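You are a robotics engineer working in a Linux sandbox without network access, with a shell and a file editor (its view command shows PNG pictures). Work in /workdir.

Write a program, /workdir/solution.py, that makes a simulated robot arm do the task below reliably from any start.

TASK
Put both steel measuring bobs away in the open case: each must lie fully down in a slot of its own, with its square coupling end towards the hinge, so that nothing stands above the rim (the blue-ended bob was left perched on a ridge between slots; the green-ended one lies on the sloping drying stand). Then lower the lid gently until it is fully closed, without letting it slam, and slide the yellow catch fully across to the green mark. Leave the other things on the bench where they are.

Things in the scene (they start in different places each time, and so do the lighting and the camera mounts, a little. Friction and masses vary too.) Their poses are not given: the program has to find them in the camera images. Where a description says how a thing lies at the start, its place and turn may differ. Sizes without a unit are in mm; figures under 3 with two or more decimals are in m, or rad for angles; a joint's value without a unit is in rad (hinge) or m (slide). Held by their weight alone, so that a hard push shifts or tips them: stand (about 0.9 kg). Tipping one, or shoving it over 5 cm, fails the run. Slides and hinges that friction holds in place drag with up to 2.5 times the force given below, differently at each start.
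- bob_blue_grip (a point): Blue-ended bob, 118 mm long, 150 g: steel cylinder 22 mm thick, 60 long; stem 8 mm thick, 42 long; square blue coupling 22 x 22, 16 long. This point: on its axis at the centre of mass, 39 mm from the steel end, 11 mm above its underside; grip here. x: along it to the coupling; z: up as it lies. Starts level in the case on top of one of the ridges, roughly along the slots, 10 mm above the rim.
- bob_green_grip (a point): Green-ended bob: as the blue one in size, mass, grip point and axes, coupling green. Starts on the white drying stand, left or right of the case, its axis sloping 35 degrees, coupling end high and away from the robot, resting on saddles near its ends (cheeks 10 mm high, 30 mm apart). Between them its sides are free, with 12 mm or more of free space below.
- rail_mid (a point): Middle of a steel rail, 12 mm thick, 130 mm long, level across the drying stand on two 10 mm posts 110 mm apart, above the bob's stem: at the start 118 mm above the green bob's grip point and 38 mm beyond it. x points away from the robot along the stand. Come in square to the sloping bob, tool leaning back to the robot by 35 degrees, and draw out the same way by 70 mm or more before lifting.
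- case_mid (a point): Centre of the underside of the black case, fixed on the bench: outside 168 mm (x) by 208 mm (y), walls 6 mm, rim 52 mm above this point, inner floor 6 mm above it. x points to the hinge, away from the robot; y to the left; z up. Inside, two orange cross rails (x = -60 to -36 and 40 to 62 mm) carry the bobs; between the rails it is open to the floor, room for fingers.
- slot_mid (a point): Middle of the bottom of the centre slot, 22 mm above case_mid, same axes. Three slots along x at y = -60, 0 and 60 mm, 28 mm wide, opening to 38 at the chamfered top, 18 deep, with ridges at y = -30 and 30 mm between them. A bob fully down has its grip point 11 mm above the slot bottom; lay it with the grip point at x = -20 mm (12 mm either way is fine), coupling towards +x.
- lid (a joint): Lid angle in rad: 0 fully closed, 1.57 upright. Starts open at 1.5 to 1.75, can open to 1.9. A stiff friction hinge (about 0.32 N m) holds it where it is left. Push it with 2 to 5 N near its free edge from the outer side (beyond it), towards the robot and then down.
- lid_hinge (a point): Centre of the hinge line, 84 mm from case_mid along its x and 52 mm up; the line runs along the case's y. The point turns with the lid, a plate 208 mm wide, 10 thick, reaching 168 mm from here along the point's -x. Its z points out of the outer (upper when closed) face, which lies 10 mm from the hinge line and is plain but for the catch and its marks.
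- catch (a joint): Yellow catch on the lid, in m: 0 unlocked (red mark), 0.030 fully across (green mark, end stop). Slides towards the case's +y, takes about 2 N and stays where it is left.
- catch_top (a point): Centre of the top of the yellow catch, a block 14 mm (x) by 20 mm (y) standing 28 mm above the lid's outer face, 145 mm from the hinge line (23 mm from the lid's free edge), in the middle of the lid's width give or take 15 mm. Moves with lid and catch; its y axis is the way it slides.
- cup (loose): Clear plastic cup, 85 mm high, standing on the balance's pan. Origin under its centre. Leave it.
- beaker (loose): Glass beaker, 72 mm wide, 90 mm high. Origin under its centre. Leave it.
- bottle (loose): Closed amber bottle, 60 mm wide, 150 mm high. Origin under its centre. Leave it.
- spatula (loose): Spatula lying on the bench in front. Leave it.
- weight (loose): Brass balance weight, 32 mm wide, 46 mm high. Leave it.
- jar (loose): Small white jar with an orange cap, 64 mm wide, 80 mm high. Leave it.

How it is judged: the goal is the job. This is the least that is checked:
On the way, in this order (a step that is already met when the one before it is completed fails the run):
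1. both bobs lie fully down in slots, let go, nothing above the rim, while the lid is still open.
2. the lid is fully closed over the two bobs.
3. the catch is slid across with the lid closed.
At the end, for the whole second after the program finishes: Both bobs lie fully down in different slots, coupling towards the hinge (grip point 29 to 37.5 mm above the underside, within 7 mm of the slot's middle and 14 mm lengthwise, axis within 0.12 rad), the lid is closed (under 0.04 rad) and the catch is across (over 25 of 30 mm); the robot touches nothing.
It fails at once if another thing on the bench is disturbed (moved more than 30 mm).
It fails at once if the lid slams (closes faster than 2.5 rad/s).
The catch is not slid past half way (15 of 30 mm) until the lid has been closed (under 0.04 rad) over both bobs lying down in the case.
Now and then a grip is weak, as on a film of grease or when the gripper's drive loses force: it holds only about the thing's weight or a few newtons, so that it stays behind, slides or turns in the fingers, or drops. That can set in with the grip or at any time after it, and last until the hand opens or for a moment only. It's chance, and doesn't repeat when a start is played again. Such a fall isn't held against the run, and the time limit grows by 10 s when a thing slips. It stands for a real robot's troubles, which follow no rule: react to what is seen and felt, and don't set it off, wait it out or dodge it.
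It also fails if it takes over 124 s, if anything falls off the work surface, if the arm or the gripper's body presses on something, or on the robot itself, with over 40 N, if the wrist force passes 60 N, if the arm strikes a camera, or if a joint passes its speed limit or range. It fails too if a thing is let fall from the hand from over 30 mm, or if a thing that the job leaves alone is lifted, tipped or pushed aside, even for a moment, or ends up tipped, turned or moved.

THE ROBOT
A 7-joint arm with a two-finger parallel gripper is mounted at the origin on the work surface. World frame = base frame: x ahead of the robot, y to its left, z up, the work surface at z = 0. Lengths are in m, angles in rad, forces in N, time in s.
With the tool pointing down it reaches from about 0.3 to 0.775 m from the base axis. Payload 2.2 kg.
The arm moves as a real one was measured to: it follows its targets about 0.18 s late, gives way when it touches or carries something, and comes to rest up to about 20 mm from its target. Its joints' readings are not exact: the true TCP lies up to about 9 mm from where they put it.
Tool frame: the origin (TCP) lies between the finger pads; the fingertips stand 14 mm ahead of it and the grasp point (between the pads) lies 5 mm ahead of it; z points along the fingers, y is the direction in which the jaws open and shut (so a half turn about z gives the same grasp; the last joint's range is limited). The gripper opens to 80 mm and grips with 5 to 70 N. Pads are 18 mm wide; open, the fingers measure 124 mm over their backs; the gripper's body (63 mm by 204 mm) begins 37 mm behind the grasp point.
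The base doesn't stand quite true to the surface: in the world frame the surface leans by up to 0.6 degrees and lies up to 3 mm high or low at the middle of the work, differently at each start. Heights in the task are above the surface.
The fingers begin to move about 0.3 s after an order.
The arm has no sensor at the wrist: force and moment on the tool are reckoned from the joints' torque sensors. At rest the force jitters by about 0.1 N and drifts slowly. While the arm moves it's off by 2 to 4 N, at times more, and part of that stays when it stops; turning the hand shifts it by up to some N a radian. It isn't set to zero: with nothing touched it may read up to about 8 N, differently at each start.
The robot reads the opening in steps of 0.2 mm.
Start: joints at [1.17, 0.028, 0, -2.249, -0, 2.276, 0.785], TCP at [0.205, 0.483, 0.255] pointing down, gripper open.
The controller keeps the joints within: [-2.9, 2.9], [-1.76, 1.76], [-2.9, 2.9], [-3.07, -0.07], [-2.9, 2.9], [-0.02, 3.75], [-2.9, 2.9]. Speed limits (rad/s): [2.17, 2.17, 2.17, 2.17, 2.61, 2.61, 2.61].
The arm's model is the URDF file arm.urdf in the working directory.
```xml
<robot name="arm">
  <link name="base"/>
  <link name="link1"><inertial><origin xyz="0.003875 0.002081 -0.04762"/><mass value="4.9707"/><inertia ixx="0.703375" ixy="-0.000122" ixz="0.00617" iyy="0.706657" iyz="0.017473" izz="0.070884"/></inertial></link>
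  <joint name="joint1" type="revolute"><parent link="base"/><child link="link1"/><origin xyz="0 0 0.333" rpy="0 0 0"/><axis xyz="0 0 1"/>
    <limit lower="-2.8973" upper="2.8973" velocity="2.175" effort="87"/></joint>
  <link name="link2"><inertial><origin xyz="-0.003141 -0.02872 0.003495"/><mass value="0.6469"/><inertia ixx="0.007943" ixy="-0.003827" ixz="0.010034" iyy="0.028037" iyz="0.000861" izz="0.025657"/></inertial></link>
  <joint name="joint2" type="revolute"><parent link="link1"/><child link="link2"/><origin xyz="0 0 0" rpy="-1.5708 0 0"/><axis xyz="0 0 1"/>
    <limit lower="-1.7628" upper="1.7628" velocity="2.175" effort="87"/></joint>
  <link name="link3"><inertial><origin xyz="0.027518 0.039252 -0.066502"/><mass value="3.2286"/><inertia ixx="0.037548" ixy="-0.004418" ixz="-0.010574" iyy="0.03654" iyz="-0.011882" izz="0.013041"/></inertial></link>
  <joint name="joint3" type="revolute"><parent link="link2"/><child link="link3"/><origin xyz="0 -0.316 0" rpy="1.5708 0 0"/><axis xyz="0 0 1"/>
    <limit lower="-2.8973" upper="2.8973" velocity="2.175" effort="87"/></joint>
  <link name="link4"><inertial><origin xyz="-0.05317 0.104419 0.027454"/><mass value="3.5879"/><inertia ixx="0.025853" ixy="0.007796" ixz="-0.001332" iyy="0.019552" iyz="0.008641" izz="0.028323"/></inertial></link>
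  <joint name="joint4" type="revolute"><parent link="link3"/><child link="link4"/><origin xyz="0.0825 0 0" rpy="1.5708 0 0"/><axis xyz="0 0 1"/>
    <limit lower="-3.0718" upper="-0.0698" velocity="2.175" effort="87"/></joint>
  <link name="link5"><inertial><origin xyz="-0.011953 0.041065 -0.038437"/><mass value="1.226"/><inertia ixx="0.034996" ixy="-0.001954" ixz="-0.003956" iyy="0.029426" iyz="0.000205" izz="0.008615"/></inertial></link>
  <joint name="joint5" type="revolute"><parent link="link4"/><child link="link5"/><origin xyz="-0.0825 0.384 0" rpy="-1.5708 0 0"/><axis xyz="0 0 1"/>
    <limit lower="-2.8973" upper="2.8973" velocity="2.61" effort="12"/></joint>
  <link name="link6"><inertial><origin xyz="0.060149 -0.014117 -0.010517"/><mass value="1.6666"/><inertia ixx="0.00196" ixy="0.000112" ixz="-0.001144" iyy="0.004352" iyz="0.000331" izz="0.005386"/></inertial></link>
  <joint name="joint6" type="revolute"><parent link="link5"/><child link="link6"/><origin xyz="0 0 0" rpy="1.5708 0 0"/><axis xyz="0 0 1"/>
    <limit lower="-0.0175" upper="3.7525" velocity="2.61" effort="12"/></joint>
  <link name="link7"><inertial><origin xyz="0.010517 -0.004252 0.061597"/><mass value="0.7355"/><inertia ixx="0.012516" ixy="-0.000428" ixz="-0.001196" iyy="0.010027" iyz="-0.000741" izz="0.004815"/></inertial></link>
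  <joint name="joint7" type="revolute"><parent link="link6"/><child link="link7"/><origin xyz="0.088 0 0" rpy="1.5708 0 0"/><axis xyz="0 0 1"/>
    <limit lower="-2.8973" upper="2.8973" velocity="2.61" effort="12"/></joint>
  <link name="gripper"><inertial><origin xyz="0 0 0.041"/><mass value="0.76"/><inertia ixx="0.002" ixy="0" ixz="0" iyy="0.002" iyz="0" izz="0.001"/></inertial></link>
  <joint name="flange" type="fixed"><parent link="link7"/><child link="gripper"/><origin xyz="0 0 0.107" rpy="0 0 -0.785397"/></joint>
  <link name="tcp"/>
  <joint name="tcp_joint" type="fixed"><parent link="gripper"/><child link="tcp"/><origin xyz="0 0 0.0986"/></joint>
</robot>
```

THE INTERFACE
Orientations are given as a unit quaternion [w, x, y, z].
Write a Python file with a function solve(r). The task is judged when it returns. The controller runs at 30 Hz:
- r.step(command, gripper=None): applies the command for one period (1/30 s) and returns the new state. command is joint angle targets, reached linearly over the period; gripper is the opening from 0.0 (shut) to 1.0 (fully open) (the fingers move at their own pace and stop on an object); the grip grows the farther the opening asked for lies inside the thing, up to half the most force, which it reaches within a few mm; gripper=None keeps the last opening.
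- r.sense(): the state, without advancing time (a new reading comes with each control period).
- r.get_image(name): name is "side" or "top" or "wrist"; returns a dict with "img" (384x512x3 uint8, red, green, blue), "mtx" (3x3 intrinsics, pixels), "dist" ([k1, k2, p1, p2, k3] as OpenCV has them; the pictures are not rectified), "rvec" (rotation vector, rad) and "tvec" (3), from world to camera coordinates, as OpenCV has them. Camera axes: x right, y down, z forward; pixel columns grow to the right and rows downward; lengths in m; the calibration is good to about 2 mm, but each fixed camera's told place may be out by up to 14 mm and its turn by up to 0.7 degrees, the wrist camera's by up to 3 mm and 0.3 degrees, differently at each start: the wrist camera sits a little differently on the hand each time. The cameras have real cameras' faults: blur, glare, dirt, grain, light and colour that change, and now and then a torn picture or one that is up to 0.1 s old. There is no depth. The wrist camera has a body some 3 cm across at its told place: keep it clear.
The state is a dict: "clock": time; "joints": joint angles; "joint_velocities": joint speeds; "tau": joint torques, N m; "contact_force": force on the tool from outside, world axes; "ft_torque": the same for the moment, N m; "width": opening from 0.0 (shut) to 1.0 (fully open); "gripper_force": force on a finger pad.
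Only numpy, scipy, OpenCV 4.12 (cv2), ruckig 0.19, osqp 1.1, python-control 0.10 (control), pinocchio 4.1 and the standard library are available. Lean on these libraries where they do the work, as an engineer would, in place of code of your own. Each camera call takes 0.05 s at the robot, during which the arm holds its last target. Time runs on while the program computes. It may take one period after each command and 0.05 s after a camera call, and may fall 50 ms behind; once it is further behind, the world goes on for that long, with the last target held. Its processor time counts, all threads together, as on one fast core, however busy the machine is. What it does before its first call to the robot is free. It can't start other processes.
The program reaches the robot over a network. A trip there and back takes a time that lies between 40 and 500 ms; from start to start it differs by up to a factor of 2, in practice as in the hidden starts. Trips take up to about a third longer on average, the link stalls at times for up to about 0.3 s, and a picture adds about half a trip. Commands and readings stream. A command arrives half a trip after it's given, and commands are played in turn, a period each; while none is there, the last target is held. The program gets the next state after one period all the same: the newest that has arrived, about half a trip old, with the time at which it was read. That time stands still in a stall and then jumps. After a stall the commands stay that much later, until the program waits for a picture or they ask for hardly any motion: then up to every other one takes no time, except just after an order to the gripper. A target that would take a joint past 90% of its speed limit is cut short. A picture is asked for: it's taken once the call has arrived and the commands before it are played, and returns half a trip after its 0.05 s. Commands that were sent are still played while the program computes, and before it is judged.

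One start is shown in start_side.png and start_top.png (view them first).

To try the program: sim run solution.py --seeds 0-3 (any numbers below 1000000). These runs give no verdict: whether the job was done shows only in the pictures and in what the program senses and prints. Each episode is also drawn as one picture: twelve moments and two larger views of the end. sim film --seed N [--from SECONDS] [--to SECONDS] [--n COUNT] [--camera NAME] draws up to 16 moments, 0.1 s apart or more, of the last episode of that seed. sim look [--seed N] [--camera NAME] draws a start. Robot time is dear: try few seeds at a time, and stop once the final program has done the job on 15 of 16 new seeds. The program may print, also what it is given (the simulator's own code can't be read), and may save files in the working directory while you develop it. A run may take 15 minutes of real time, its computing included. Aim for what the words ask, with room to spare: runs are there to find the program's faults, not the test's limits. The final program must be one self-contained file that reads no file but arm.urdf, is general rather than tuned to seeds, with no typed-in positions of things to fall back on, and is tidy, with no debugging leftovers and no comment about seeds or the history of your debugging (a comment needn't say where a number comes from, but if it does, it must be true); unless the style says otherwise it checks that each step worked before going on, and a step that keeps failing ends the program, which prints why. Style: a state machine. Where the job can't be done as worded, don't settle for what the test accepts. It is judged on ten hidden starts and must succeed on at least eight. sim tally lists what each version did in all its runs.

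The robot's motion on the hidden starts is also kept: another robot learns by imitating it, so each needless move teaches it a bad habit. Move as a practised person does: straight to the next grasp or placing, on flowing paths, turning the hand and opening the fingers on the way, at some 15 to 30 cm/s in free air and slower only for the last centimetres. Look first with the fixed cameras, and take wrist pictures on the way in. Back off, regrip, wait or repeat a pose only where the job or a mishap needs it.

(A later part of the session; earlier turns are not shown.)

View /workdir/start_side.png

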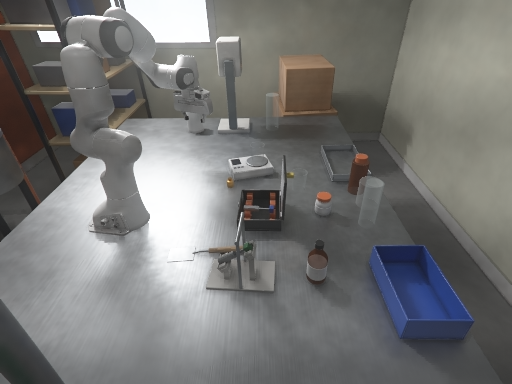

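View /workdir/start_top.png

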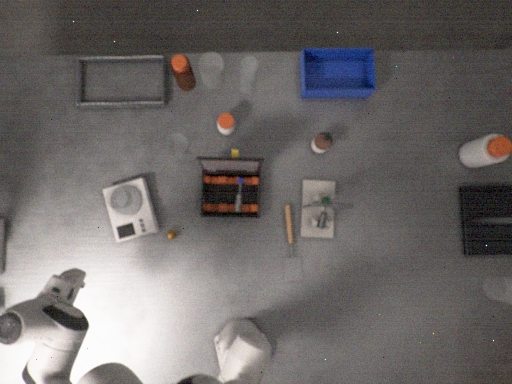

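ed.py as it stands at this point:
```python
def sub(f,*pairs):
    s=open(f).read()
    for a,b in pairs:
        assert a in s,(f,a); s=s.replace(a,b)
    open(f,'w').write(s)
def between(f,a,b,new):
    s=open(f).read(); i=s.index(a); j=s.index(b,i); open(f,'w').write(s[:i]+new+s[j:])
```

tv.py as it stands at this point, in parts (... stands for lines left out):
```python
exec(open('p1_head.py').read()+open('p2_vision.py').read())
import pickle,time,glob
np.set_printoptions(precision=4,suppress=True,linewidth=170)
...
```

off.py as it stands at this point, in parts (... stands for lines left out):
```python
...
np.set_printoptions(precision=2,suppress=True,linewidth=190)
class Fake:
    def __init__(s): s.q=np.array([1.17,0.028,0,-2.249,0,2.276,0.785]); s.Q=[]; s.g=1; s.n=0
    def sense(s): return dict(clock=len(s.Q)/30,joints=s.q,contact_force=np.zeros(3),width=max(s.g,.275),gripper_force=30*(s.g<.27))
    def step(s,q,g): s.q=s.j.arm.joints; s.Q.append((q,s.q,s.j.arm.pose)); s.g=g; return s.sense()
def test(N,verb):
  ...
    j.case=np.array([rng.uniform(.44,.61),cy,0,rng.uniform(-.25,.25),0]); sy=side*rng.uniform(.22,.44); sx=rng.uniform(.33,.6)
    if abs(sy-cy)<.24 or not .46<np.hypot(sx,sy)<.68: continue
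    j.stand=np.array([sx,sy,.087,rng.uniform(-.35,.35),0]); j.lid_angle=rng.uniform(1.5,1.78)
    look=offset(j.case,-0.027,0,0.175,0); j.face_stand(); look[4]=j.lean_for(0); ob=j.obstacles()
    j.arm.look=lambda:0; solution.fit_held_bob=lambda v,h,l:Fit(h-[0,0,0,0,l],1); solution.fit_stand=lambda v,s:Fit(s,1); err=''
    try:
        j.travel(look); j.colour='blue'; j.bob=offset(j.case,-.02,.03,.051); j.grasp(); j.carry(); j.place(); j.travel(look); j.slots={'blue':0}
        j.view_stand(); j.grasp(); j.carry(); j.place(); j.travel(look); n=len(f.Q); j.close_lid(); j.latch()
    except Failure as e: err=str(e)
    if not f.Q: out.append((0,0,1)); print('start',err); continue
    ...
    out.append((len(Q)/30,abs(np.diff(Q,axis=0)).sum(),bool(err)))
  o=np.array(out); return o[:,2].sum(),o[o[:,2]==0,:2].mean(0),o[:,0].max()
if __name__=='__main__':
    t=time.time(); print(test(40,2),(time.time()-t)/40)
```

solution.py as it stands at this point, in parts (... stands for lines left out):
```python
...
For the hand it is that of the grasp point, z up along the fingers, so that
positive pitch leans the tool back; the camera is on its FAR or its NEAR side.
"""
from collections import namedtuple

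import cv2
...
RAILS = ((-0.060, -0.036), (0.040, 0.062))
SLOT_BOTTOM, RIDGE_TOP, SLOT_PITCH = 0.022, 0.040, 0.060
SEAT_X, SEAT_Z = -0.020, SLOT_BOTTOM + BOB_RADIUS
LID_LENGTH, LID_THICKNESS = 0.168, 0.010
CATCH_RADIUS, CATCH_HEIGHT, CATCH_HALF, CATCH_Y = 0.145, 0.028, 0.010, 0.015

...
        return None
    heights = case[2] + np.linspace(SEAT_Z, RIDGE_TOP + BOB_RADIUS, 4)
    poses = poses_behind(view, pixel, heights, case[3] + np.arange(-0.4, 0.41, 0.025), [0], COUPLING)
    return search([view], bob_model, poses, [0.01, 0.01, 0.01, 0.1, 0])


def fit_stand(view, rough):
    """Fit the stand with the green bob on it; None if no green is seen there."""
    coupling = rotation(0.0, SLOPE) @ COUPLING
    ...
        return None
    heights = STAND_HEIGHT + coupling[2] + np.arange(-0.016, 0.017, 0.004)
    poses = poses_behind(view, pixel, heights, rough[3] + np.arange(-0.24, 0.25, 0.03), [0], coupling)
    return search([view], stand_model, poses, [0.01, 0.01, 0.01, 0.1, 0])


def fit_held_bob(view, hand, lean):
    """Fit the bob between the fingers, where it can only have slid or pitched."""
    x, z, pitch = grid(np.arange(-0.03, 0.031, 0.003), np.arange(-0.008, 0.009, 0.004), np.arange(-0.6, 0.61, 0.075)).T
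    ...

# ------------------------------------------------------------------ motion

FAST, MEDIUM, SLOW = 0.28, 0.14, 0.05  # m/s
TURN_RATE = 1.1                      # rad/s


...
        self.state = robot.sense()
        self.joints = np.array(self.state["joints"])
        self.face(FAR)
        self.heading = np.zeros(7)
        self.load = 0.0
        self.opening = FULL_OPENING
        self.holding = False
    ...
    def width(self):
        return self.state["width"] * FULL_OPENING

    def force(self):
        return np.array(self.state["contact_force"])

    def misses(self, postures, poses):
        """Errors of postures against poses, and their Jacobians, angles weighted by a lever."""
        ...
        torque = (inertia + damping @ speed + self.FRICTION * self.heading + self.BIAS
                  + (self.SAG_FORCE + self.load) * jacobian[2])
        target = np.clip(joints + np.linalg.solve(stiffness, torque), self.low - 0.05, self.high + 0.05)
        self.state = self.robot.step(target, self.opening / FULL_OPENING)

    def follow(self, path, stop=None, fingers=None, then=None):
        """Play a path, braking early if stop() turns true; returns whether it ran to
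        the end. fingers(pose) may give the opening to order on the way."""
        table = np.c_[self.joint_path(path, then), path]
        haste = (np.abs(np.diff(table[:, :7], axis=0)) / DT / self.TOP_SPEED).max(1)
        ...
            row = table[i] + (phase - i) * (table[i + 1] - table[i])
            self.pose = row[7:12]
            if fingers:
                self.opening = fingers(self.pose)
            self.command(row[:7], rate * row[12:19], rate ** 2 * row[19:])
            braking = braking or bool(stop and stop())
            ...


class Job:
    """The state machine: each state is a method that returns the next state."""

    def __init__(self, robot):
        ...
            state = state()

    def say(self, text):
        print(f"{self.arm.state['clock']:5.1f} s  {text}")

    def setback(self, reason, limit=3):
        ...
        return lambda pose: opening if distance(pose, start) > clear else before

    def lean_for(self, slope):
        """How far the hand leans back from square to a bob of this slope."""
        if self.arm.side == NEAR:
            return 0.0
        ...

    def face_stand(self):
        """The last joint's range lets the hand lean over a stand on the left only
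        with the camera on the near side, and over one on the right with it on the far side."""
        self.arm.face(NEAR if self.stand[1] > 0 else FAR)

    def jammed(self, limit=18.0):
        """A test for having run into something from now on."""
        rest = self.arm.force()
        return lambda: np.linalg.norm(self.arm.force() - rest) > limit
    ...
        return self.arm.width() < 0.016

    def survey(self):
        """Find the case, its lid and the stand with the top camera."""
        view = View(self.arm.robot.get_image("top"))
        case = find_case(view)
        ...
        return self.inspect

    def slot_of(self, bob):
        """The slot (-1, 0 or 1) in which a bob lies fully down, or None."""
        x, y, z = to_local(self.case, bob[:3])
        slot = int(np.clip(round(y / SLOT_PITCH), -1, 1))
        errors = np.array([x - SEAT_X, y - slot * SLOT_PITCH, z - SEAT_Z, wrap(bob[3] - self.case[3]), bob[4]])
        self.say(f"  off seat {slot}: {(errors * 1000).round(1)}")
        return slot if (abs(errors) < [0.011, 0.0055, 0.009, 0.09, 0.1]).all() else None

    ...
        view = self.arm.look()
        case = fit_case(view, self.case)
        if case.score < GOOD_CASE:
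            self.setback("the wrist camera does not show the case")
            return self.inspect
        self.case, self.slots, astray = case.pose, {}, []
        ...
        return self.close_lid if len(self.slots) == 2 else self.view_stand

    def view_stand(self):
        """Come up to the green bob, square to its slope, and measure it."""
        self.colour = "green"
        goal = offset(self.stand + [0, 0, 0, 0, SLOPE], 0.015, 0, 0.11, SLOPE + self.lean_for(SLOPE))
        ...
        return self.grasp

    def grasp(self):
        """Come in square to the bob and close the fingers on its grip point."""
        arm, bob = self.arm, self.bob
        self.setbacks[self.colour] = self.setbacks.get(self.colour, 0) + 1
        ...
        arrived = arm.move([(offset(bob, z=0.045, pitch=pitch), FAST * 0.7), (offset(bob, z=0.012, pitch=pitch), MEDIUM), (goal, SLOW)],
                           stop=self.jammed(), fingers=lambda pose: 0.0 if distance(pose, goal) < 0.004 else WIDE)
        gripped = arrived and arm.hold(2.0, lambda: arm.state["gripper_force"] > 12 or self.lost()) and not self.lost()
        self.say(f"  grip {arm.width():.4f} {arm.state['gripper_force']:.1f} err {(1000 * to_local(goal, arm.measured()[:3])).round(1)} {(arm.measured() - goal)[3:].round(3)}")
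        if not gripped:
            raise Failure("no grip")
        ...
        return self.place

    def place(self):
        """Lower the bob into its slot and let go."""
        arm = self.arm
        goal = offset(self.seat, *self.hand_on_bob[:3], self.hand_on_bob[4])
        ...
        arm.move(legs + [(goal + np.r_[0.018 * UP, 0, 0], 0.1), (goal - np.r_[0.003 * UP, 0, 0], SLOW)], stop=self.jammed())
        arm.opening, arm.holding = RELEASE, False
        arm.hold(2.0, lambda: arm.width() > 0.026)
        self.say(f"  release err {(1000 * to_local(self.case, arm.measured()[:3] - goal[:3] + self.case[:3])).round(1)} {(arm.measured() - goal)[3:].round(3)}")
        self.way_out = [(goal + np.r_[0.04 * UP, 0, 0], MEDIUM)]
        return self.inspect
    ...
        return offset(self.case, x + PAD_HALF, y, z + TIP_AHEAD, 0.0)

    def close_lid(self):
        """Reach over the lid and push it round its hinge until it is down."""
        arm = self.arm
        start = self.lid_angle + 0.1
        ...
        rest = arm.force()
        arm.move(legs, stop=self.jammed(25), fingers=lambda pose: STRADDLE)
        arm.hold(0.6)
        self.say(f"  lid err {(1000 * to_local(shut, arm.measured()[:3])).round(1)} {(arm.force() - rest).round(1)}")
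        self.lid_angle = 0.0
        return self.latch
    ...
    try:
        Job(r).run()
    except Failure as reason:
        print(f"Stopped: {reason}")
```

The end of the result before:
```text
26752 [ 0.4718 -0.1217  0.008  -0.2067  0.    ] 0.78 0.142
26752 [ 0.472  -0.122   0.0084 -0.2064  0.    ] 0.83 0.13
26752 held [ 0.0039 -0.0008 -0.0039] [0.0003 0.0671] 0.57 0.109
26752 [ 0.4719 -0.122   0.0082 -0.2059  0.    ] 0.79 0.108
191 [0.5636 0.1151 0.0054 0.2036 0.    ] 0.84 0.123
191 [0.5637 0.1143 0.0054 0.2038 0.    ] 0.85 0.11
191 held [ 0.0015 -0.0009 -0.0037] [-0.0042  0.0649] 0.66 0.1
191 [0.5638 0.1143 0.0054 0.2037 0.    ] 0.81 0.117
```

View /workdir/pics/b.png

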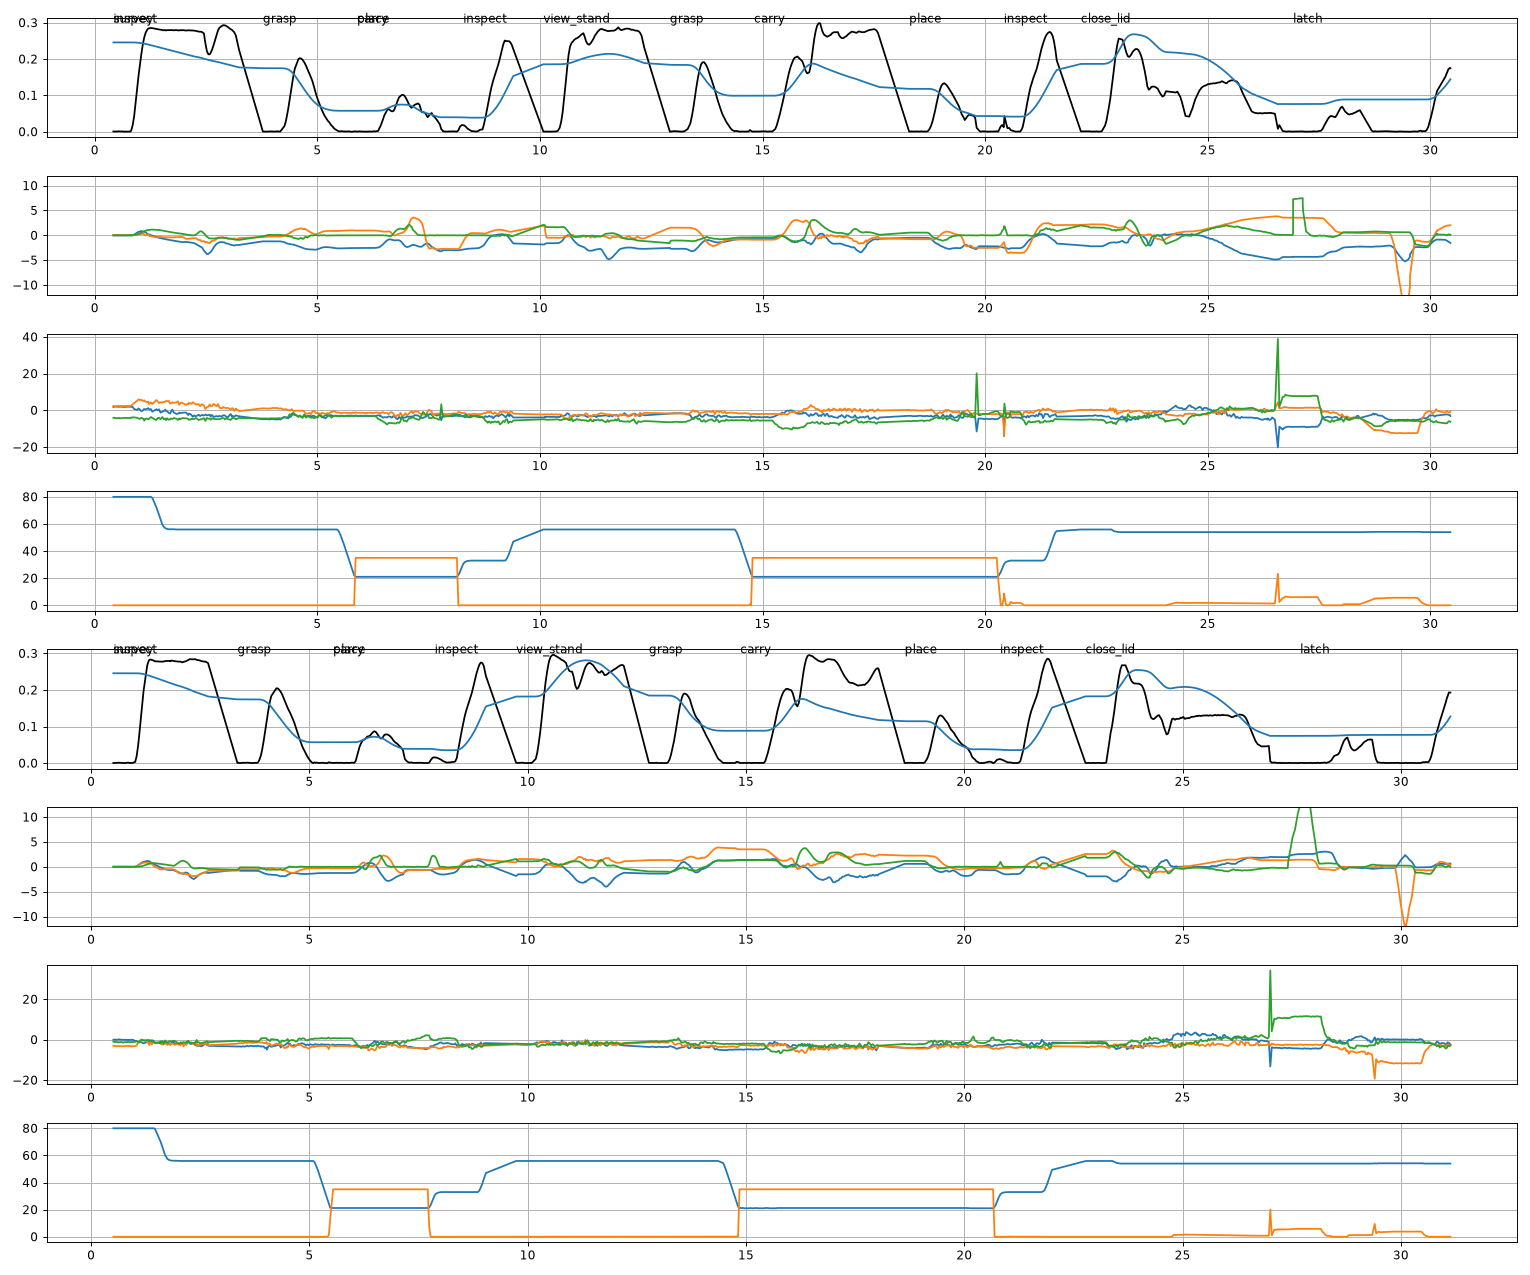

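```bash
cd /workdir; python3 - <<'E'
from ed import *
between('p2_vision.py','def fit_stand','def fit_held_bob','''def find_bob(views, pixel, floor):
    """Fit a bob lying any way round, its coupling seen in a pixel of the last view."""
    poses = poses_behind(views[-1], pixel, floor + np.arange(BOB_RADIUS, 0.14, 0.01),
                         np.arange(-np.pi, np.pi, 0.06), np.arange(-0.6, 0.91, 0.3), COUPLING)
    poses = poses[poses[:, 2] - abs(STEEL_END * np.sin(poses[:, 4])) > floor + 0.005]
    return search(views, bob_model, poses, [0.01, 0.01, 0.01, 0.1, 0.1], keep=6, blur=3.0)


def fit_stand(view, rough):
    """Fit the stand with the green bob on it; None if no green is seen there."""
    coupling = rotation(0.0, SLOPE) @ COUPLING
    pixel = view.blob("green", to_world(rough, coupling + grid(*[[-0.04, 0.04]] * 3)), 2 * BOB_RADIUS)
    if pixel is None:
        return None
    heights = STAND_HEIGHT + coupling[2] + np.arange(-0.016, 0.021, 0.004)
    poses = poses_behind(view, pixel, heights, rough[3] + np.arange(-0.24, 0.25, 0.03), [0], coupling)
    return search([view], stand_model, poses, [0.01, 0.01, 0.01, 0.1, 0])


''')
sub('p2_vision.py',("[0.01, 0.01, 0.01, 0.1, 0])\n\n\ndef find_bob(","[0.01, 0.01, 0.01, 0.1, 0.03])\n\n\ndef find_bob("))
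open('p2_vision.py','a').write('''def find_catch(view, case):
    """The catch's place along the closed lid's y axis, or None."""
    top = on_lid(0.0, CATCH_RADIUS, CATCH_HEIGHT)
    pixel = view.blob("yellow", to_world(case, top + grid([-0.02, 0.02], [-0.04, 0.04], [0])), 2 * CATCH_HALF)
    return None if pixel is None else to_local(case, view.at_height(pixel, case[2] + top[2] - 0.007))[1]


''')
sub('p3_arm.py',("FAST, MEDIUM, SLOW = 0.28, 0.14, 0.05  # m/s\nTURN_RATE = 1.1                      # rad/s","FAST, MEDIUM, SLOW, TOUCH = 0.28, 0.15, 0.06, 0.025  # m/s\nTURN_RATE = 1.1                                      # rad/s"),
("""    def force(self):
        return np.array(self.state["contact_force"])
""","""    def force(self):
        return np.median(self.forces, 0)
"""),
("        self.heading = np.zeros(7)\n","        self.forces = deque([self.state[\"contact_force\"]], 3)\n        self.heading = np.zeros(7)\n"),
("self.opening / FULL_OPENING)\n","self.opening / FULL_OPENING)\n        self.forces.append(self.state[\"contact_force\"])\n"),
("fingers(pose) may give the opening to order on the way.","fingers(pose, seconds left) may give the opening to order on the way."),
("fingers(self.pose)","fingers(self.pose, (len(table) - 1 - phase) * DT)"))
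sub('p1_head.py',("import namedtuple","import deque, namedtuple"))
E
cat > p4_job.py <<'E'
# --------------------------------------------------------------------- job

WIDE, READY, RELEASE, STRADDLE = 0.060, 0.044, 0.031, 0.054  # finger openings
PUSH_RADIUS = 0.150                                          # of the fingertips on the lid
GOOD_BOB, GOOD_CASE, GOOD_STAND = 0.35, 0.45, 0.25           # least edge scores
TRIES = 4


def distance(a, b):
    return np.linalg.norm(a[:3] - b[:3])


def raised(pose, height):
    return pose + [0, 0, height, 0, 0]


class Job:
    """The state machine: each state is a method that returns the next state."""

    def __init__(self, robot):
        self.arm = Arm(robot)
        self.case = self.stand = self.lid_angle = None
        self.colour = self.bob = None  # the bob being dealt with, and where it was last
        self.lean = 0.0                # of the hand against that bob
        self.fetched = {"blue"}        # the bobs that ought to be in the case by now
        self.slots = {}                # colour: slot, of the bobs seen lying fully down
        self.way_out = []              # legs with which the next move has to begin
        self.setbacks = Counter()

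    def run(self):
        state = self.survey
        while state:
            self.say(state.__name__)
            state = state()
        self.say("done: both bobs are in the case, the lid is closed and the catch is across")

    def say(self, text):
        print(f"{self.arm.state['clock']:5.1f} s  {text}")

    def setback(self, reason):
        self.say(f"  {reason}")
        self.setbacks[reason] += 1
        if self.setbacks[reason] >= TRIES:
            raise Failure(f"{reason} ({TRIES} times)")

    # Helpers.

    def stand_points(self):
        edges = [line([RAIL_X, -RAIL_HALF, RAIL_Z + 0.006], [RAIL_X, RAIL_HALF, RAIL_Z + 0.006], 0.015)]
        edges += [line([RAIL_X, y, -0.06], [RAIL_X, y, RAIL_Z], 0.02) for y in (-POST_Y - 0.005, POST_Y + 0.005)]
        edges += [line([-0.04, y, -0.01], [0.065, y, 0.06], 0.02) for y in (-0.02, 0.02)]
        return to_world(self.stand, np.concatenate(edges)[:, 0])

    def lid_points(self):
        radius, y = grid([0.06, 0.11, LID_LENGTH], np.linspace(-CASE_Y, CASE_Y, 9)).T
        return to_world(self.case, on_lid(self.lid_angle + 0 * y, radius, -LID_THICKNESS, y))

    def travel(self, goal, **options):
        """Leave by the pending way out and go to a pose, arching up or back as
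        little as the stand and the lid allow."""
        arm, obstacles = self.arm, np.vstack([self.stand_points(), self.lid_points()])
        way_out, self.way_out = self.way_out, []
        start = way_out[-1][0] if way_out else arm.pose
        wanted = min(0.035, arm.clearance(np.array([start, goal]), obstacles) - 0.003)
        share = np.linspace(0, 1, 21)[:, None]
        best, most = None, -1.0
        for back, up in sorted(grid([0, 0.03, 0.06, 0.1], [0, 0.03, 0.06, 0.1, 0.15]), key=lambda arch: arch @ [1.5, 1]):
            arc = start + share * (goal - start) + np.sin(np.pi * share) * [-back, 0, up, 0, 0]
            room = arm.clearance(arc, obstacles)
            if room > most:
                best, most = arc, room
            if room >= wanted:
                break
        if not arm.holding:
            begin, before = arm.pose, arm.opening
            options["fingers"] = lambda pose, left: WIDE if distance(pose, begin) > 0.02 else before
        return arm.move(way_out + [(pose, FAST) for pose in best[1:]], **options)

    def lean_for(self, slope):
        """How far the hand leans back from square to a bob of this slope."""
        if self.arm.side == NEAR:
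            return 0.0
        return STAND_LEAN if slope > 0.4 else CASE_LEAN

    def face_stand(self):
        """The last joint's range lets the hand lean over a stand on the left only with
        the camera on the near side, and over one on the right with it on the far side."""
        self.arm.face(NEAR if self.stand[1] > 0 else FAR)

    def jam_test(self, limit=16.0):
        """A test for having run into something from now on."""
        rest = self.arm.force()
        return lambda: np.linalg.norm(self.arm.force() - rest) > limit

    def hand_empty(self):
        return self.arm.width() < 0.014

    def slot_of(self, bob):
        """The slot (-1, 0 or 1) in which a bob lies fully down, or None."""
        x, y, z = to_local(self.case, bob[:3])
        slot = int(np.clip(round(y / SLOT_PITCH), -1, 1))
        errors = np.array([x - SEAT_X, y - slot * SLOT_PITCH, z - SEAT_Z, wrap(bob[3] - self.case[3]), bob[4]])
        self.say(f"  off seat {slot}: {(errors * 1000).round(1)}") #DBG
        return slot if (abs(errors) < [0.011, 0.005, 0.008, 0.08, 0.08]).all() else None

    def free_seat(self):
        """Where the bob is to lie: in the middle slot, else in the one on the stand's
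        side unless the hand would come close to the stand there."""
        side = np.sign(to_local(self.case, self.stand[:3])[1])
        seats = [offset(self.case, SEAT_X + 0.002, slot * SLOT_PITCH, SEAT_Z)
                 for slot in (0, side, -side) if slot not in self.slots.values()]
        return max(seats, key=lambda seat: min(self.arm.clearance(seat[None], self.stand_points()), 0.03))

    def lid_pose(self, angle):
        """The upright hand astride the catch, the near edge of its fingertips on the lid."""
        x, y, z = on_lid(angle, PUSH_RADIUS, 0.0, -CATCH_Y)
        return offset(self.case, x + PAD_HALF, y, z + TIP_AHEAD)

    # States.

    def survey(self):
        """Find the case, its lid and the stand with the top camera."""
        view = View(self.arm.robot.get_image("top"))
        case = find_case(view)
        stand = find_stand(view, case.pose)
        if case.score < 0.3 or stand.score < 0.55:
            self.setback("the top camera does not show the case and the stand")
            return self.survey
        self.case, self.stand = case.pose, stand.pose
        self.lid_angle = find_lid_angle(view, self.case) or LID_WIDEST
        self.say(f"  case {self.case.round(3)} {case.score:.2f}, stand {self.stand.round(3)} {stand.score:.2f}, lid {self.lid_angle:.2f}") #DBG
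        self.face_stand()
        return self.inspect

    def inspect(self):
        """Look into the case, see which bobs lie fully down, and choose what to do next."""
        self.travel(offset(self.case, -0.025, 0, 0.175, self.lean_for(0.0)))
        view = self.arm.look()
        case = fit_case(view, self.case)
        if case.score < GOOD_CASE:
            self.setback("the wrist camera does not show the case")
            return self.inspect
        self.case, self.slots, astray = case.pose, {}, []
        self.say(f"  case {case.pose.round(4)} {case.score:.2f}") #DBG
        for colour in sorted(self.fetched):
            bob = find_bob_in_case(view, colour, self.case)
            self.say(f"  {colour} {bob and round(bob.score, 2)}") #DBG
            if bob is None or bob.score < GOOD_BOB:
                astray.append((colour, None))
            elif (slot := self.slot_of(bob.pose)) is None:
                astray.append((colour, bob.pose))
            else:
                self.slots[colour] = slot
        if not astray:
            return self.close_lid if len(self.slots) == 2 else self.view_stand
        if self.colour:
            self.setback(f"the {astray[0][0]} bob does not lie in a slot")
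        self.colour, self.bob = astray[0]
        if self.bob is None:
            self.bob = self.case
            return self.seek
        return self.grasp

    def view_stand(self):
        """Come up to the green bob, square to its slope, and measure it."""
        self.colour = "green"
        self.face_stand()
        self.bob, pitch = self.stand + [0, 0, 0, 0, SLOPE], SLOPE + self.lean_for(SLOPE)
        self.travel(offset(self.bob, 0.015, 0, 0.11, pitch), then=offset(self.bob, pitch=pitch))
        view = self.arm.look()
        stand = fit_stand(view, self.stand)
        if stand is None or stand.score < GOOD_STAND:
            return self.seek
        self.stand = stand.pose
        self.bob = self.stand + [0, 0, 0, 0, SLOPE]
        bob = refine([view], bob_model, self.bob, [0.003, 0.003, 0.003, 0.05, 0.02], (6, 4, 3))
        self.say(f"  stand {stand.pose.round(4)} {stand.score:.2f} bob {((bob.pose - self.bob) * 1000).round(1)} {bob.score:.2f}") #DBG
        return self.grasp

    def grasp(self):
        """Come in square to the bob and close the fingers on its grip point."""
        arm, bob = self.arm, self.bob
        self.lean = self.lean_for(bob[4])
        goal = offset(bob, pitch=bob[4] + self.lean)
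        legs = [(offset(bob, z=0.045, pitch=goal[4]), 0.2), (offset(bob, z=0.012, pitch=goal[4]), MEDIUM), (goal, SLOW)]
        arrived = arm.move(legs, stop=self.jam_test(), fingers=lambda pose, left: READY if left > 0.25 else 0.0)
        gripped = arrived and arm.hold(2.0, lambda: arm.state["gripper_force"] > 12 or self.hand_empty()) and not self.hand_empty()
        self.say(f"  grip {arm.width():.4f} {arm.state['gripper_force']:.1f} err {(1000 * to_local(goal, arm.measured()[:3])).round(1)}") #DBG
        if not gripped:
            return self.seek
        arm.holding = True
        self.fetched.add(self.colour)
        return self.carry

    def carry(self):
        """Bring the bob over a free slot and see how it sits in the fingers."""
        arm, bob, seat = self.arm, self.bob, self.free_seat()
        self.target = offset(seat, pitch=self.lean)
        if distance(bob, seat) < 0.1:
            height = self.case[2] + RIDGE_TOP + BOB_RADIUS + 0.012
            self.way_out = [(raised(arm.pose, height - bob[2]), 0.08), (raised(self.target, height - seat[2]), 0.1)]
            return self.place
        pitch = arm.pose[4]
        self.way_out = [(offset(bob, z=0.015, pitch=pitch), 0.08), (offset(bob, z=0.07, pitch=pitch), 0.2),
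                        (offset(bob, z=0.11, pitch=pitch - 0.08), 0.2)]
        if not self.travel(offset(seat, -0.1 * self.lean, 0, 0.075, 1.6 * self.lean), stop=self.hand_empty):
            return self.seek
        view = arm.look()
        if self.hand_empty():
            return self.seek
        hand = arm.measured()
        held = fit_held_bob(view, hand, self.lean)
        self.say(f"  held {(1000 * to_local(hand, held.pose[:3])).round(1)} {held.pose[4] - hand[4] + self.lean:.2f} {held.score:.2f}") #DBG
        if held.score > GOOD_BOB:
            turned = hand[4] - held.pose[4] - self.lean
            if abs(turned) > 0.15:
                self.target[4] = np.clip(self.lean + turned, self.lean - 0.08, self.lean + 0.2)
            self.target[:3] -= rotation(*self.target[3:]) @ to_local(hand, held.pose[:3])
        self.way_out = [(raised(self.target, 0.04), MEDIUM)]
        return self.place

    def place(self):
        """Lower the bob into its slot and let go."""
        arm, goal = self.arm, self.target
        legs = self.way_out + [(raised(goal, 0.018), 0.1), (raised(goal, 0.004), SLOW), (raised(goal, -0.003), TOUCH)]
        arm.move(legs, stop=self.jam_test(), fingers=lambda pose, left: 0.0 if left > 0.2 else RELEASE)
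        arm.opening, arm.holding = RELEASE, False
        if not arm.hold(2.5, lambda: arm.width() > 0.025):
            raise Failure("the fingers do not open")
        self.say(f"  release err {(1000 * to_local(self.case, arm.measured()[:3] - goal[:3] + self.case[:3])).round(1)}") #DBG
        self.way_out = [(raised(arm.pose, 0.04), MEDIUM)]
        return self.inspect

    def seek(self):
        self.arm.hold(0.5)
        self.arm.look(); self.arm.look("top"); self.arm.look("side")
        raise Failure("lost")

    def close_lid(self):
        """Reach over the lid and push it round its hinge until it is down."""
        arm, case = self.arm, self.case
        start = self.lid_angle + 0.1
        hook, shut = self.lid_pose(start), self.lid_pose(0.0)
        top = RIM + LID_LENGTH + TIP_AHEAD + 0.028
        edge = on_lid(self.lid_angle, LID_LENGTH, -LID_THICKNESS)[0]
        legs = [(offset(case, edge - 0.065, -CATCH_Y, top, 0.6 * self.lean_for(0.0)), FAST),
                (raised(hook, case[2] + top - hook[2]), 0.22), (hook, MEDIUM)]
        legs += [(self.lid_pose(angle), SLOW if angle > start - 0.15 or angle < 0.12 else MEDIUM)
                 for angle in np.linspace(start, 0.02, 25)[1:]]
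        rest = arm.force()

        def pressed():
            return arm.measured()[2] < shut[2] + 0.003 and (arm.force() - rest)[2] > 6.0

        arm.move(legs + [(raised(shut, -0.010), TOUCH)], stop=self.jam_test(22.0), fingers=lambda pose, left: STRADDLE)
        while not arm.hold(0.8, pressed):
            self.setback("the lid does not close")
            arm.move([(raised(arm.pose, -0.004), TOUCH)])
        self.say(f"  lid err {(1000 * to_local(shut, arm.measured()[:3])).round(1)} {(arm.force() - rest).round(1)}") #DBG
        return self.latch

    def latch(self):
        """Slide the catch across with the inside of one finger, then look at it."""
        arm = self.arm
        start = raised(self.lid_pose(0.0), 0.007)
        end = offset(start, y=STRADDLE / 2 - CATCH_HALF + 2 * CATCH_Y)
        overtravel = 0.009 + 0.003 * self.setbacks["the catch is not across"]
        approach = [(raised(start, 0.035), MEDIUM)] if arm.pose[2] > start[2] else []
        arm.move(approach + [(start, 0.1), (offset(end, y=-0.004), SLOW), (offset(end, y=overtravel), 0.03),
                             (offset(end, y=overtravel + 0.001), 0.005), (offset(end, 0, -0.008, 0.004), 0.1),
                             (offset(end, 0, -0.016, 0.07), MEDIUM)])
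        catch = find_catch(arm.look(), self.case)
        self.say(f"  catch {catch}") #DBG
        if catch is None or catch < CATCH_Y - 0.003:
            self.setback("the catch is not across")
            return self.latch
        return None


def solve(r):
    try:
        Job(r).run()
    except Failure as reason:
        print(f"Stopped: {reason}")
E
python3 - <<'E'
from ed import *
sub('p1_head.py',("import deque,","import Counter, deque,"),("LID_LENGTH, LID_THICKNESS = 0.168, 0.010","LID_LENGTH, LID_THICKNESS, LID_WIDEST = 0.168, 0.010, 1.78"))
sub('off.py',("; ob=j.obstacles()",""),("solution.fit_stand=","solution.refine=lambda *a:Fit(a[2],1); solution.find_catch=lambda *a:0.015; solution.fit_stand="),
("contact_force=np.zeros(3)","contact_force=np.array([0,0,9.*(getattr(s,'lid',0) and s.j.arm.pose[2]<.07)])"),("j.close_lid()","f.lid=1; j.close_lid()"),("test(40,2)","test(40,1)"))
E
cat > build.sh <<'E'
cat p1_head.py p2_vision.py p3_arm.py p4_job.py > full.py; grep -v '#DBG' full.py > solution.py; cat full.py rec.py > dev.py
E
sh build.sh; OMP_NUM_THREADS=1 python3 off.py && sim run dev.py --seeds 2-9 | grep -v ' s  \(survey\|inspect\|grasp\|carry\|place\|view_stand\|close_lid\|latch\)$'
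```

```text
(np.float64(0.0), array([22.14, 28.24]), np.float64(23.766666666666666)) 0.26932442784309385
seed 2: ran (29.38 s, 0.57 s of it while the program computed)
  peaks (forces smoothed over 0.04 s; joint_speed as a share of its limit): {'wrist_N': 12.54, 'joint_speed': 0.61}
  printed:
      0.0 s    case [ 0.54  -0.108  0.    -0.22   0.   ] 0.55, stand [ 0.588  0.244  0.087 -0.24   0.   ] 1.41, lid 1.77
      3.7 s    case [ 0.543  -0.1139  0.0045 -0.1761  0.    ] 0.74
      3.7 s    blue 0.59
      3.7 s    off seat -1: [ 6.2 27.5 14.4 74.7 -4.2]
      5.8 s    grip 0.0210 35.0 err [-2.5  0.2 -0.1]
      7.8 s    release err [-2.  -0.5 -0.1]
      9.4 s    case [ 0.543  -0.1141  0.005  -0.1746  0.    ] 0.77
      9.4 s    blue 0.6
      9.4 s    off seat 0: [ 1.1 -1.5 -2.3 24.7 -4.3]
     12.0 s    stand [ 0.5773  0.2453  0.0988 -0.266  -0.    ] 0.40 bob [-0.1  0.   0.2 -9.1  2.3] 0.34
     13.7 s    grip 0.0212 34.2 err [-1.  -1.2 -0.1]
     16.7 s    held [-2.4  1.1 -4.6] -0.12 0.62
     18.6 s    release err [-2.  -0.4 -0.6]
     20.3 s    case [ 0.543  -0.1141  0.005  -0.1742  0.    ] 0.73
     20.3 s    blue 0.61
     20.3 s    off seat 0: [ 1.  -1.3 -2.1 22.6 -3.8]
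     20.3 s    green 0.61
     20.3 s    off seat 1: [ 2.6 -2.  -0.4 14.8  7.4]
     24.8 s    lid err [-5.5  3.1 -2.7] [-6.3  2.1 10.8]
     27.9 s    catch 0.016157131498602664
     27.9 s  done: both bobs are in the case, the lid is closed and the catch is across
    rec 40540
seed 3: ran (30.47 s, 0.59 s of it while the program computed)
  peaks (forces smoothed over 0.04 s; joint_speed as a share of its limit): {'wrist_N': 10.97, 'joint_speed': 0.61}
  printed:
      0.0 s    case [0.508 0.068 0.    0.06  0.   ] 0.52, stand [ 0.548 -0.332  0.087  0.     0.   ] 1.34, lid 1.61
      3.1 s    case [0.5175 0.0764 0.0043 0.0445 0.    ] 0.80
      3.1 s    blue 0.58
      3.1 s    off seat 0: [  0.2 -27.8  18.2 -37.3  11.2]
      5.0 s    grip 0.0212 35.0 err [-1.2  0.1  0.3]
      7.0 s    release err [-0.9 -0.2  0.2]
      8.6 s    case [0.5176 0.0763 0.004  0.0442 0.    ] 0.80
      8.6 s    blue 0.65
      8.6 s    off seat 0: [ 1.3 -1.6 10.7  4.   8.2]
      8.6 s    the blue bob does not lie in a slot
     10.5 s    grip 0.0187 29.1 err [-1.1  0.1  0.2]
     12.3 s    release err [0.1 0.6 8.4]
     13.9 s    case [0.5176 0.0764 0.0039 0.0446 0.    ] 0.79
     13.9 s    blue 0.66
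     13.9 s    off seat 0: [ 5.1 -0.2  0.4  0.   3.4]
     16.9 s    stand [ 0.5421 -0.3278  0.0864  0.0062 -0.    ] 0.62 bob [-0.3  0.  -0.4  9.4  2.6] 0.65
     18.7 s    grip 0.0212 35.0 err [0.2 2.6 0.6]
     21.8 s    held [  1.7  -1.2 -10.2] 0.17 0.56
     23.6 s    release err [-1.3 -0.1 -2.3]
     25.2 s    case [0.5175 0.0765 0.0038 0.0452 0.    ] 0.74
     25.2 s    blue 0.65
     25.2 s    off seat 0: [ 4.7 -0.6 17.4  6.9 -9.3]
     25.2 s    green 0.52
     25.2 s    off seat -1: [  0.5   3.1   2.5 -98.4   3.6]
     25.2 s    the blue bob does not lie in a slot
     27.2 s    grip 0.0120 0.1 err [-1.1 -0.1  0.3]
     27.2 s  seek
    Stopped: lost
    rec 24775
seed 4: ran (35.73 s, 0.74 s of it while the program computed)
  peaks (forces smoothed over 0.04 s; joint_speed as a share of its limit): {'wrist_N': 13.5, 'joint_speed': 0.63}
  printed:
      0.0 s    case [ 0.5    0.084  0.    -0.22   0.   ] 0.52, stand [0.488 0.404 0.087 0.36  0.   ] 0.69, lid 1.67
      3.4 s    case [ 0.518   0.0748  0.0059 -0.1768  0.    ] 0.63
      3.4 s    blue 0.54
      3.4 s    off seat 0: [ 11.6 -28.5  11.4  83.9  -3.2]
      5.6 s    grip 0.0210 35.0 err [-2.  -0.4 -0.5]
      7.8 s    release err [-1.9 -0.7 -3.3]
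      9.5 s    case [ 0.5182  0.0741  0.0063 -0.1749  0.    ] 0.75
      9.5 s    blue 0.62
      9.5 s    off seat 0: [-4.5 -1.2 -1.1 26.7 -4.9]
     12.0 s    stand [0.4926 0.4033 0.0929 0.3577 0.    ] 0.50 bob [-0.8 -0.3  0.1  0.3  4.7] 0.49
     13.9 s    grip 0.0212 35.0 err [-1.3  0.5  0. ]
     16.8 s    held [-5.5  0.5  5.5] 0.17 0.62
     18.9 s    release err [-1.2  1.8  5.9]
     20.6 s    case [ 0.5182  0.074   0.0064 -0.1747  0.    ] 0.71
     20.6 s    blue 0.6
     20.6 s    off seat 0: [-4.3 -1.2 -1.4 26.6 -4.1]
     20.6 s    green 0.54
     20.6 s    off seat 1: [ 3.2 -1.8 11.2 52.2  1.5]
     20.6 s    the green bob does not lie in a slot
     22.8 s    grip 0.0201 34.2 err [-3.   2.2 -0.2]
     24.7 s    release err [-1.9  2.6  8.3]
     26.5 s    case [ 0.5182  0.074   0.0063 -0.1751  0.    ] 0.71
     26.5 s    blue 0.61
     26.5 s    off seat 0: [-4.4 -1.2 -1.1 26.9 -4.5]
     26.5 s    green 0.65
     26.5 s    off seat 1: [  6.5   2.    1.5 -12.1   0.9]
     30.9 s    lid err [-2.2  2.9  0.2] [-4.6 -0.3  9. ]
     34.2 s    catch 0.017072749371520857
     34.2 s  done: both bobs are in the case, the lid is closed and the catch is across
    rec 10435
seed 5: ran (38.04 s, 0.8 s of it while the program computed)
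  peaks (forces smoothed over 0.04 s; joint_speed as a share of its limit): {'wrist_N': 16.04, 'joint_speed': 0.64}
  printed:
      0.0 s    case [ 0.448  0.004  0.    -0.1    0.   ] 0.57, stand [ 0.34  -0.408  0.087 -0.12   0.   ] 1.39, lid 1.77
      3.7 s    case [ 0.4609  0.0038  0.0031 -0.0892  0.    ] 0.77
      3.7 s    blue 0.54
      3.7 s    off seat 1: [  5.7 -28.   19.2 -10.5   5.4]
      5.8 s    grip 0.0212 34.2 err [-1.1  0.2  0.2]
      7.8 s    release err [-0.9  0.2  0.7]
      9.7 s    case [ 0.4611  0.0033  0.0033 -0.0899  0.    ] 0.71
      9.7 s    blue 0.63
      9.7 s    off seat 0: [ 2.  -2.1  0.2 16.5 -5.2]
     12.9 s    stand [ 0.3432 -0.4227  0.0827 -0.1145 -0.    ] 0.57 bob [-0.4  0.1  0.6  1.4  4.1] 0.62
     14.8 s    grip 0.0212 35.0 err [0.7 2.8 0.6]
     18.7 s    held [2.6 0.5 1.2] -0.20 0.37
     20.8 s    release err [-0.3  2.7  4.6]
     22.7 s    case [ 0.4612  0.0032  0.0032 -0.0895  0.    ] 0.66
     22.7 s    blue 0.63
     22.7 s    off seat 0: [ 1.8 -2.1  0.  13.7 -5.1]
     22.7 s    green 0.54
     22.7 s    off seat -1: [  3.4   4.    1.3 -86.9   1.1]
     22.7 s    the green bob does not lie in a slot
     24.9 s    grip 0.0216 33.5 err [-1.2  0.1  0.5]
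     26.9 s    release err [-1.   0.9  1.3]
     28.8 s    case [ 0.4612  0.0031  0.0033 -0.0892  0.    ] 0.67
     28.8 s    blue 0.61
     28.8 s    off seat 0: [ 2.  -2.1  0.5 13.8 -1.9]
     28.8 s    green 0.57
     28.8 s    off seat -1: [ 1.7 -1.   0.2 49.1 -3.8]
     33.3 s    lid err [-2.5  5.6 -1.2] [1.3 3.8 6.3]
     36.6 s    catch 0.014945061587607765
     36.6 s  done: both bobs are in the case, the lid is closed and the catch is across
    rec 21651
seed 6: ran (30.09 s, 0.53 s of it while the program computed)
  peaks (forces smoothed over 0.04 s; joint_speed as a share of its limit): {'wrist_N': 12.07, 'joint_speed': 0.61}
  printed:
      0.0 s    case [ 0.552  0.02   0.    -0.02   0.   ] 0.57, stand [0.384 0.332 0.087 0.24  0.   ] 1.01, lid 1.79
      3.5 s    case [ 0.5676  0.0225  0.0102 -0.0485  0.    ] 0.62
      3.5 s    blue 0.51
      3.5 s    off seat 1: [  9.7 -25.5  15.3 -64.3  -8. ]
      5.5 s    grip 0.0212 33.4 err [-2.2 -0.8 -0.1]
      7.6 s    release err [-2.  -0.4 -2.4]
      9.2 s    case [ 0.568   0.0221  0.0105 -0.0485  0.    ] 0.76
      9.2 s    blue 0.61
      9.2 s    off seat 0: [-4.5  1.2  4.  -8.8  3.2]
     12.1 s    stand [ 0.3861  0.3366  0.0983  0.2632 -0.    ] 0.46 bob [-0.3 -0.1  0.4 -3.7  2. ] 0.44
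     13.8 s    grip 0.0212 35.0 err [-1.4 -0.2 -0.3]
     17.3 s    held [-17.9   0.9  -9.4] 0.09 0.32
     19.2 s    release err [-1.4 -0.6  1.1]
     20.9 s    case [ 0.5679  0.0222  0.0105 -0.0485  0.    ] 0.71
     20.9 s    blue 0.59
     20.9 s    off seat 0: [-5.5  1.1  5.7 -9.8  1.5]
     20.9 s    green 0.65
     20.9 s    off seat 1: [ 0.7 -0.9  0.8 10.2  5.2]
     25.6 s    lid err [-4.8  2.5 -4.2] [-6.2  1.6 10.3]
     28.7 s    catch 0.016743563976306962
     28.7 s  done: both bobs are in the case, the lid is closed and the catch is across
    rec 44349
seed 7: ran (31.44 s, 0.72 s of it while the program computed)
  peaks (forces smoothed over 0.04 s; joint_speed as a share of its limit): {'wrist_N': 9.23, 'joint_speed': 0.63}
  printed:
      0.0 s    case [ 0.572 -0.048  0.    -0.14   0.   ] 0.55, stand [ 0.44   0.32   0.087 -0.18   0.   ] 1.23, lid 1.65
      4.0 s    case [ 0.5837 -0.051   0.008  -0.1118  0.    ] 0.69
      4.0 s    blue 0.54
      4.0 s    off seat -1: [ 4.2 28.5 15.  64.2 -4.4]
      6.1 s    grip 0.0212 33.5 err [-2.5 -0.  -0.3]
      8.2 s    release err [-2.3 -0.4 -2.7]
      9.9 s    case [ 0.5839 -0.0514  0.0085 -0.111   0.    ] 0.76
      9.9 s    blue 0.63
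      9.9 s    off seat 0: [-5.8 -2.   5.  22.4  7.6]
     13.0 s    stand [ 0.4388  0.3272  0.0978 -0.2079  0.    ] 0.41 bob [ 0.6 -0.1 -0.7 -3.5 -1.2] 0.47
     15.0 s    grip 0.0210 35.0 err [-0.4 -1.   0.4]
     18.4 s    held [-1.8  0.2 -5.1] -0.20 0.65
     20.3 s    release err [-1.3 -0.2  3.5]
     22.0 s    case [ 0.584  -0.0515  0.0087 -0.1101  0.    ] 0.73
     22.0 s    blue 0.6
     22.0 s    off seat 0: [ -0.7  -0.5  -0.8   5.  -10.6]
     22.0 s    green 0.6
     22.0 s    off seat 1: [ 7.2 -2.5 -0.4 20.4 -0.6]
     26.7 s    lid err [-3.2  2.1 -3.6] [-0.6 -1.4  8. ]
     29.9 s    catch 0.016216357147000496
     29.9 s  done: both bobs are in the case, the lid is closed and the catch is across
    rec 25223
seed 8: ran (29.97 s, 0.64 s of it while the program computed)
  peaks (forces smoothed over 0.04 s; joint_speed as a share of its limit): {'wrist_N': 10.88, 'joint_speed': 0.61}
  printed:
      0.0 s    case [0.544 0.14  0.    0.14  0.   ] 0.53, stand [0.416 0.424 0.087 0.24  0.   ] 0.98, lid 1.72
      3.6 s    case [0.5575 0.1478 0.0061 0.1319 0.    ] 0.69
      3.6 s    blue 0.64
      3.6 s    off seat 1: [  0.8 -26.5  14.6 -19.1  -1.3]
      5.8 s    grip 0.0212 33.5 err [-1.9 -0.8 -0.3]
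      7.9 s    release err [-1.8 -0.7 -2.7]
      9.6 s    case [0.5578 0.1476 0.0064 0.1312 0.    ] 0.77
      9.6 s    blue 0.65
      9.6 s    off seat 0: [-0.1 -2.3 -1.6 15.5 -1.3]
     12.3 s    stand [0.4169 0.4344 0.092  0.2396 0.    ] 0.51 bob [ 1.  -0.1 -0.6  2.4  1.9] 0.53
     14.2 s    grip 0.0212 34.1 err [-0.4 -1.4 -0.1]
     17.0 s    held [-2.8 -0.6 -0.4] -0.14 0.70
     19.1 s    release err [-2.4  2.8 -1.7]
     20.9 s    case [0.5578 0.1475 0.0063 0.1314 0.    ] 0.71
     20.9 s    blue 0.64
     20.9 s    off seat 0: [ 0.  -2.3 -1.6 14.4 -1.4]
     20.9 s    green 0.62
     20.9 s    off seat 1: [ 3.9  2.4 -1.8  8.7  5.7]
     25.2 s    lid err [-5.6  2.9  0.3] [-2.2  0.   7.1]
     28.5 s    catch 0.016420880798421196
     28.5 s  done: both bobs are in the case, the lid is closed and the catch is across
    rec 61868
seed 9: ran (31.63 s, 0.65 s of it while the program computed)
  peaks (forces smoothed over 0.04 s; joint_speed as a share of its limit): {'wrist_N': 12.1, 'joint_speed': 0.61}
  printed:
      0.0 s    case [0.588 0.008 0.    0.1   0.   ] 0.55, stand [ 0.468  0.388  0.087 -0.12   0.   ] 0.93, lid 1.71
      3.9 s    case [0.5869 0.0028 0.0058 0.1304 0.    ] 0.78
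      3.9 s    blue 0.41
      3.9 s    off seat 1: [ 16.6 -24.6   3.6  -3.1  -2.2]
      6.0 s    grip 0.0191 33.2 err [-2.3 -0.4 -0.3]
      8.4 s    release err [-2.5 -0.1 -3.2]
     10.1 s    case [0.5869 0.0026 0.0059 0.1309 0.    ] 0.79
     10.1 s    blue 0.57
     10.1 s    off seat 0: [-8.2 -1.1 -1.2 20.6 -3.9]
     13.0 s    stand [ 0.4565  0.3873  0.0897 -0.1144 -0.    ] 0.51 bob [-0.2  0.  -0.  -2.6  2.5] 0.50
     14.9 s    grip 0.0212 35.0 err [-0.5 -1.3 -0.2]
     18.4 s    held [-2.   1.4 -4.2] -0.24 0.48
     20.4 s    release err [-1.5  0.2 -0.2]
     22.4 s    case [0.5869 0.0026 0.0059 0.131  0.    ] 0.76
     22.4 s    blue 0.55
     22.4 s    off seat 0: [-7.2 -1.1 -2.5 20.4 -7.1]
     22.4 s    green 0.54
     22.4 s    off seat 1: [ 1.4 -1.9  0.9  7.7  0. ]
     26.9 s    lid err [-4.8  2.1  2.6] [-0.6 -1.   7.8]
     30.2 s    catch 0.017240886340579895
     30.2 s  done: both bobs are in the case, the lid is closed and the catch is across
    rec 6791
seed 2 drawn, picture: /workdir/pics/film_28_2.png
seed 3 drawn, picture: /workdir/pics/film_28_3.png
seed 4 drawn, picture: /workdir/pics/film_28_4.png
seed 5 drawn, picture: /workdir/pics/film_28_5.png
seed 6 drawn, picture: /workdir/pics/film_28_6.png
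seed 7 drawn, picture: /workdir/pics/film_28_7.png
seed 8 drawn, picture: /workdir/pics/film_28_8.png
seed 9 drawn, picture: /workdir/pics/film_28_9.png
8 run
```

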